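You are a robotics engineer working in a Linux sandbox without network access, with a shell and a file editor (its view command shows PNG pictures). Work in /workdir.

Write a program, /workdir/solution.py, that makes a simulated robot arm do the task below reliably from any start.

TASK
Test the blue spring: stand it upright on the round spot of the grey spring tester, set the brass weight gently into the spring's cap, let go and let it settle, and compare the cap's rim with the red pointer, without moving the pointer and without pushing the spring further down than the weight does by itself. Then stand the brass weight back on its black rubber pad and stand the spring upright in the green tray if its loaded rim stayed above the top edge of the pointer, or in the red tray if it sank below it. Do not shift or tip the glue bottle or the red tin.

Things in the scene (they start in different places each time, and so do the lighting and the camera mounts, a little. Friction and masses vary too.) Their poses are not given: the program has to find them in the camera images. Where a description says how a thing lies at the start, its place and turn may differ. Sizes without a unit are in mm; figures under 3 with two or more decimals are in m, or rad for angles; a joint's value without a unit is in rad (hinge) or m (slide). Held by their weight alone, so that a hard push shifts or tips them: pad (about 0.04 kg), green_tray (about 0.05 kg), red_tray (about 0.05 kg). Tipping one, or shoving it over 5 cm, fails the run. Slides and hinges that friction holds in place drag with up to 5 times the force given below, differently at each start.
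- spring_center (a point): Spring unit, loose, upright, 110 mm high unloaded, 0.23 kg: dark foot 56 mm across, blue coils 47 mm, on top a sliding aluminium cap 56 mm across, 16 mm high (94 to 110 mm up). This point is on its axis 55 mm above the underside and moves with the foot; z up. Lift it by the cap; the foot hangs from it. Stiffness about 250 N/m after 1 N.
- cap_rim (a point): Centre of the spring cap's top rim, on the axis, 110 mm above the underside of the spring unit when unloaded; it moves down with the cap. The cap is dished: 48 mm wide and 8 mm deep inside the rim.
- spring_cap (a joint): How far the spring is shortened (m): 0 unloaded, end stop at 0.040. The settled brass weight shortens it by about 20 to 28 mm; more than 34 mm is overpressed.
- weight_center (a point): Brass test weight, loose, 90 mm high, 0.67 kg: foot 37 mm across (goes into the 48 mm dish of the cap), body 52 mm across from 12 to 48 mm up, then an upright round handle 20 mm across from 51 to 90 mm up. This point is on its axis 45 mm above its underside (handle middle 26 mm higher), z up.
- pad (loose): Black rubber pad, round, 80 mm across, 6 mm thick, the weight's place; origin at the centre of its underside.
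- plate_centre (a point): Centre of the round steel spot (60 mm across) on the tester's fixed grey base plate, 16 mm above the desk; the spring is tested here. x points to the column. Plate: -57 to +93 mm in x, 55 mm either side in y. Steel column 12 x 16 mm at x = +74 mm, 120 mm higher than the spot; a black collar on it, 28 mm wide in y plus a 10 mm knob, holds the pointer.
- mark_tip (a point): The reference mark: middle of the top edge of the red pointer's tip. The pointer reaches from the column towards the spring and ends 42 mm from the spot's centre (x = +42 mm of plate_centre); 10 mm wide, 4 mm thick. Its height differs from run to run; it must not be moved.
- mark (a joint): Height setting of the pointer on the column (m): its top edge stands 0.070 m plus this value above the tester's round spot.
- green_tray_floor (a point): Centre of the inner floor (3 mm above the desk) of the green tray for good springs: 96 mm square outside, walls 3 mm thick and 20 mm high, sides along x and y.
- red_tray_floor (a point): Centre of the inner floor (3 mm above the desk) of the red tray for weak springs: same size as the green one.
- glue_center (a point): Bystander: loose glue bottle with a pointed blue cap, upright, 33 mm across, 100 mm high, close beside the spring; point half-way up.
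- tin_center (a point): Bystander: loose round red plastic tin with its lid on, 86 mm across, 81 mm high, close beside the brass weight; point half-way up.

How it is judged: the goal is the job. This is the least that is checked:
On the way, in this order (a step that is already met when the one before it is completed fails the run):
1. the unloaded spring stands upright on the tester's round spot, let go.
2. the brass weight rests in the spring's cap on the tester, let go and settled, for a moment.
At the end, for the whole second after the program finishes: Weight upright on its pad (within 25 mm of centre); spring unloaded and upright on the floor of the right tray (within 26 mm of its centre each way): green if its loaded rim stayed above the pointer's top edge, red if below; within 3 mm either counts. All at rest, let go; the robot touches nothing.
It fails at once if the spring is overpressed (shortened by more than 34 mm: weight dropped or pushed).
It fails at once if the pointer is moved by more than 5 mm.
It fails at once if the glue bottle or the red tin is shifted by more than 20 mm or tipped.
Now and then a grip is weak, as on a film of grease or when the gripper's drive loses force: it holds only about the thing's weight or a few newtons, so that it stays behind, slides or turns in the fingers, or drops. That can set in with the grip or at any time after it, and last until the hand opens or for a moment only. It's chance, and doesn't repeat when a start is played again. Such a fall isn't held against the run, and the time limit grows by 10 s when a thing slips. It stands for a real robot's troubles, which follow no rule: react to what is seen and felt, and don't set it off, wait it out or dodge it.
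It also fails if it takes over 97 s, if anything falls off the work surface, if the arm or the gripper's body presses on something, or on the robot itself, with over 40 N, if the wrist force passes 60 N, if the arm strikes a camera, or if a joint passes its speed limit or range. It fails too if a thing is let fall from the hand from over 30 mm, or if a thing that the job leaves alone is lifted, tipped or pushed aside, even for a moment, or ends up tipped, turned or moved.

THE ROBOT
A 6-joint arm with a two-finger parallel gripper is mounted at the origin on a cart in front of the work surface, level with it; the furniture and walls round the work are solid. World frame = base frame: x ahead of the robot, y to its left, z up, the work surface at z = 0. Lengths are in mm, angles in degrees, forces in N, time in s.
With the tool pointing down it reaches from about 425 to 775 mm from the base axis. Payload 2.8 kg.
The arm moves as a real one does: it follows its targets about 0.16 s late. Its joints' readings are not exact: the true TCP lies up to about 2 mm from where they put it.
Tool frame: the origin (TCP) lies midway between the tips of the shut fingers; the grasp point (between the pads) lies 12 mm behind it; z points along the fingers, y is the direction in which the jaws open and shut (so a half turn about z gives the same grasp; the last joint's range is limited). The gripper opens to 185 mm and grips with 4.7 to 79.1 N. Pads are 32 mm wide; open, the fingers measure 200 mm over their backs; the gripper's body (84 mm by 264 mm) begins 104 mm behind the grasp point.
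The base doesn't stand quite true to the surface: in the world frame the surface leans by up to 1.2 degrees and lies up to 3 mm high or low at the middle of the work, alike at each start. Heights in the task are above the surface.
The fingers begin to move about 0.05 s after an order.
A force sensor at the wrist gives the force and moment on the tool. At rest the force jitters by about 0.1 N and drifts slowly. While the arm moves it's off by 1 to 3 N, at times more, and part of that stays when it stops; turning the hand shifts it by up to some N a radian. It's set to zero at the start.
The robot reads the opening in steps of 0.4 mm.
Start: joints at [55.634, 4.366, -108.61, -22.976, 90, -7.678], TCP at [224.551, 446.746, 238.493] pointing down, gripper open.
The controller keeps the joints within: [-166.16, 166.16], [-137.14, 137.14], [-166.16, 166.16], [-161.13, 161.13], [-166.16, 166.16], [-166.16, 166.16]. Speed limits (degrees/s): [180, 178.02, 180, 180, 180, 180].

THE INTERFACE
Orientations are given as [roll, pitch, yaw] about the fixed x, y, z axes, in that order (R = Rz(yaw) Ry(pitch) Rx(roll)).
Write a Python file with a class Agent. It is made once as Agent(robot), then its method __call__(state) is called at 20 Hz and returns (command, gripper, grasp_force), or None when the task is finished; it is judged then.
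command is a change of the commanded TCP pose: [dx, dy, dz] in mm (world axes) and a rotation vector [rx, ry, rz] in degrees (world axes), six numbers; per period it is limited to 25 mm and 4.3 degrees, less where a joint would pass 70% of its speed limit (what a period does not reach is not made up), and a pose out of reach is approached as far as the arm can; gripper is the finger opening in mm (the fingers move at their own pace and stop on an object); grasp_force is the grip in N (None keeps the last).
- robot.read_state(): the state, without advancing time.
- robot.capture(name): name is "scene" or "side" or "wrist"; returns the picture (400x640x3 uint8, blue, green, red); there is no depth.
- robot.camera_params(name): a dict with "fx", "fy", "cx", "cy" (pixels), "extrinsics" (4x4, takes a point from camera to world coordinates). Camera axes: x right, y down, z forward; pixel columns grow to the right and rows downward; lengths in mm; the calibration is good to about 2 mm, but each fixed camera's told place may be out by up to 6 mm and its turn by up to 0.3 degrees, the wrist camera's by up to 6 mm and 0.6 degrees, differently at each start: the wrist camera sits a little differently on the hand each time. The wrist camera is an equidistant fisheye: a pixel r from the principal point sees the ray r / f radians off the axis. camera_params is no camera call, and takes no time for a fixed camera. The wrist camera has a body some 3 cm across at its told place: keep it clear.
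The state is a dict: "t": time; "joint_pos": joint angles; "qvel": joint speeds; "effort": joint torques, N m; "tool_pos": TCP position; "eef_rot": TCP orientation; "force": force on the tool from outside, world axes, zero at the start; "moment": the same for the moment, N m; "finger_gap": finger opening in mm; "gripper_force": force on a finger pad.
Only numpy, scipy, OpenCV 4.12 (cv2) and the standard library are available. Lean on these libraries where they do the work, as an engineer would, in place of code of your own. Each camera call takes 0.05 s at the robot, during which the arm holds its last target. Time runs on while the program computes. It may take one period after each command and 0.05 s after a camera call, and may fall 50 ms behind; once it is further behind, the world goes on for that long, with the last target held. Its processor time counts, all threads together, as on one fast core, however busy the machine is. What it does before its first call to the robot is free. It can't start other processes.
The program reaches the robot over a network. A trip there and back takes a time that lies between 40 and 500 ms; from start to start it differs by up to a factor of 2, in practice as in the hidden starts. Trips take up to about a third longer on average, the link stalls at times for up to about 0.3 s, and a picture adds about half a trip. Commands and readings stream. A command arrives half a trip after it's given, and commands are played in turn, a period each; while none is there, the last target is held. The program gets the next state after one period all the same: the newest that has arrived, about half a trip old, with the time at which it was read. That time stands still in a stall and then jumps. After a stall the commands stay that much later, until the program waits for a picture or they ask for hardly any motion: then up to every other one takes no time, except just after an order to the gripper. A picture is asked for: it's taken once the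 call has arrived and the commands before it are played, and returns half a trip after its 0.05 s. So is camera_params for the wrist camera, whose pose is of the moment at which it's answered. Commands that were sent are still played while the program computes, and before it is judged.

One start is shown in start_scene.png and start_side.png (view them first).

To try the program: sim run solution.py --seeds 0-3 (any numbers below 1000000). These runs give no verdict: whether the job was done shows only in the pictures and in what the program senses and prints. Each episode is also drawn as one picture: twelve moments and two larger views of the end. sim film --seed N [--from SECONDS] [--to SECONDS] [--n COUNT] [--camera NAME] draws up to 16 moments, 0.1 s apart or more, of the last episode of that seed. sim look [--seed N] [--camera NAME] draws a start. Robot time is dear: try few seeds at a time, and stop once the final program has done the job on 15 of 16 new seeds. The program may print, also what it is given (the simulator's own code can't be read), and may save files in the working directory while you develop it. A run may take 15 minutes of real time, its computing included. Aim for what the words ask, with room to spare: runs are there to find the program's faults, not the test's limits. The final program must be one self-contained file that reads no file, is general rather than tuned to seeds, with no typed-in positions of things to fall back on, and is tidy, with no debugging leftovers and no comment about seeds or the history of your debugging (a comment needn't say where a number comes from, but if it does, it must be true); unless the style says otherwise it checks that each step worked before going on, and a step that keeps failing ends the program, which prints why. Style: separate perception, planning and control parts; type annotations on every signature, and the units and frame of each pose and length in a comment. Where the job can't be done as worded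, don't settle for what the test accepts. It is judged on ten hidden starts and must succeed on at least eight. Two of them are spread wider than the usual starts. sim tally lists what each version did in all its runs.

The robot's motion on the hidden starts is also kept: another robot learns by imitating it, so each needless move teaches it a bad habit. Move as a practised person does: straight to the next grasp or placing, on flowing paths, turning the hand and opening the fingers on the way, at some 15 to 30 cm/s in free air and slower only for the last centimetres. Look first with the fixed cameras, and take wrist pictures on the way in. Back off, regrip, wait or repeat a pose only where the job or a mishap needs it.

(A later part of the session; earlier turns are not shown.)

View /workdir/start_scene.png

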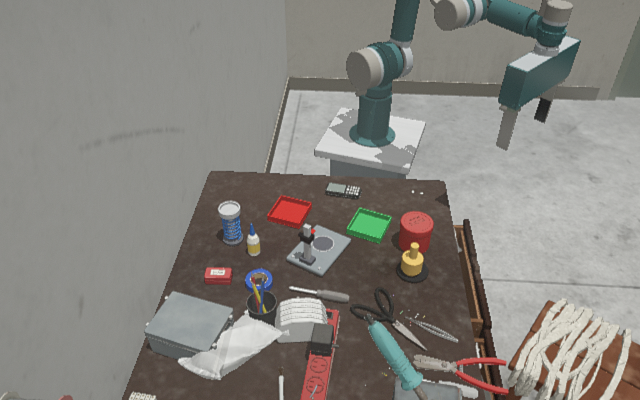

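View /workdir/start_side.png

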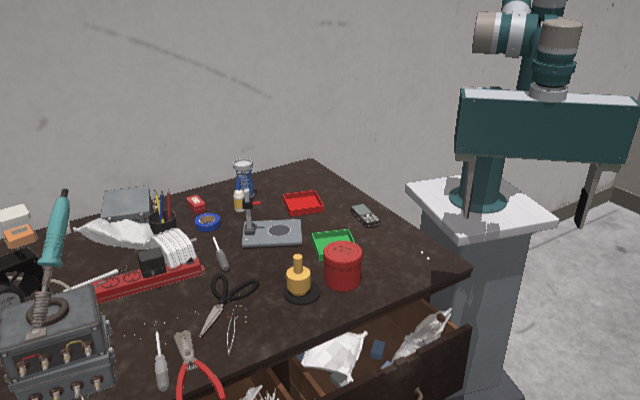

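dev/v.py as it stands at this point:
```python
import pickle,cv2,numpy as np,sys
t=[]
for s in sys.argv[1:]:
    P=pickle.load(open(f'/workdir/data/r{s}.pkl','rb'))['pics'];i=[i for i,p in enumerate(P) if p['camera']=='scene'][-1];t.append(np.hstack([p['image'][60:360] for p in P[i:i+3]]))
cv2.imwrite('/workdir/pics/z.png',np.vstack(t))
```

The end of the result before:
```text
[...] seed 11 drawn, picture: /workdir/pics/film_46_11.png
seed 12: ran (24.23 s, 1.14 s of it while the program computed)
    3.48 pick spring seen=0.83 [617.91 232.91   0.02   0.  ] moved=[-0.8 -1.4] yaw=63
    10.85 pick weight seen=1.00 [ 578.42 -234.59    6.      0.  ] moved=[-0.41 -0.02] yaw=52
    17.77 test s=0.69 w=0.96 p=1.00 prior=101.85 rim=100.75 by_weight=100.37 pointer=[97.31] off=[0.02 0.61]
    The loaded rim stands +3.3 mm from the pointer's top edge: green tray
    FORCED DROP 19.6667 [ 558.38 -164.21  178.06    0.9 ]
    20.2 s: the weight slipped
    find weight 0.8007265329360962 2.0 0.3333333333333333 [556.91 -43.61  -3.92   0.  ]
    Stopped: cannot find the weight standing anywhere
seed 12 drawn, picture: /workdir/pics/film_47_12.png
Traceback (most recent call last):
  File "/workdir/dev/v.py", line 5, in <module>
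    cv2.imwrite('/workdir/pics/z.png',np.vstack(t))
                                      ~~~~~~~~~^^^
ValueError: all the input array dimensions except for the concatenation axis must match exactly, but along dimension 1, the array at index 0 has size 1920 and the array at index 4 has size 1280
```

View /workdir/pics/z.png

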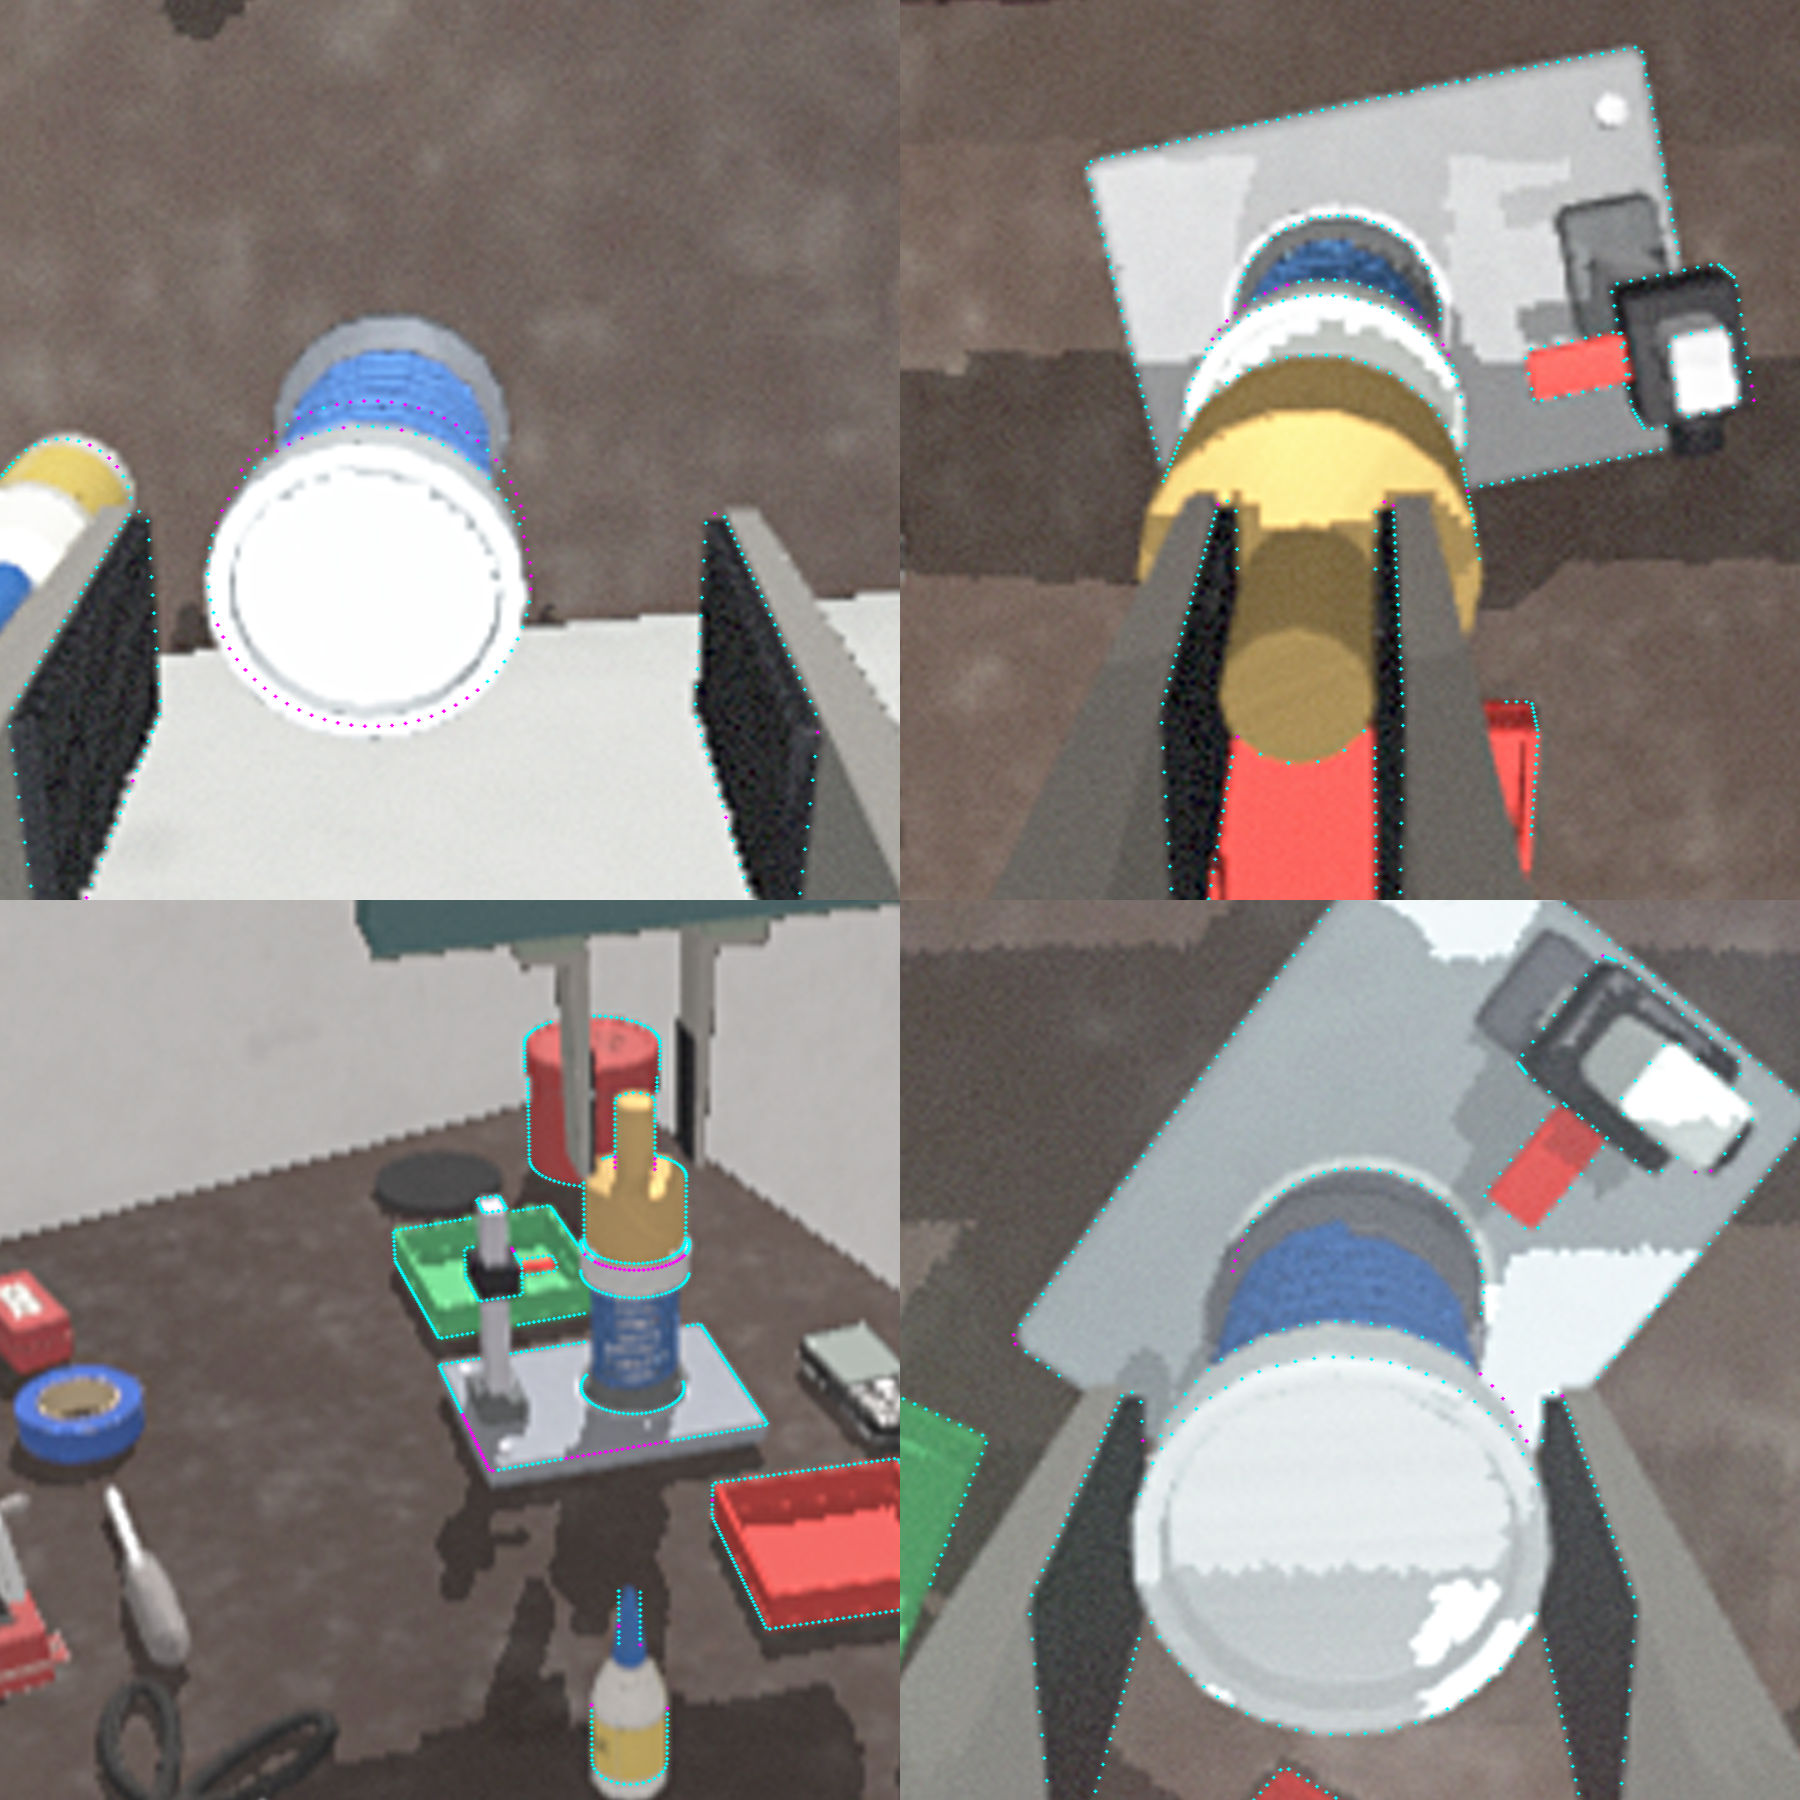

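```bash
cd /workdir/dev; python3 v.py 6 7 12 9; sim film --seed 6 --from 14 --to 17.4 --n 12
```

View /workdir/pics/z.png

```text
picture: /workdir/dev/pics/part_0_6.png
```

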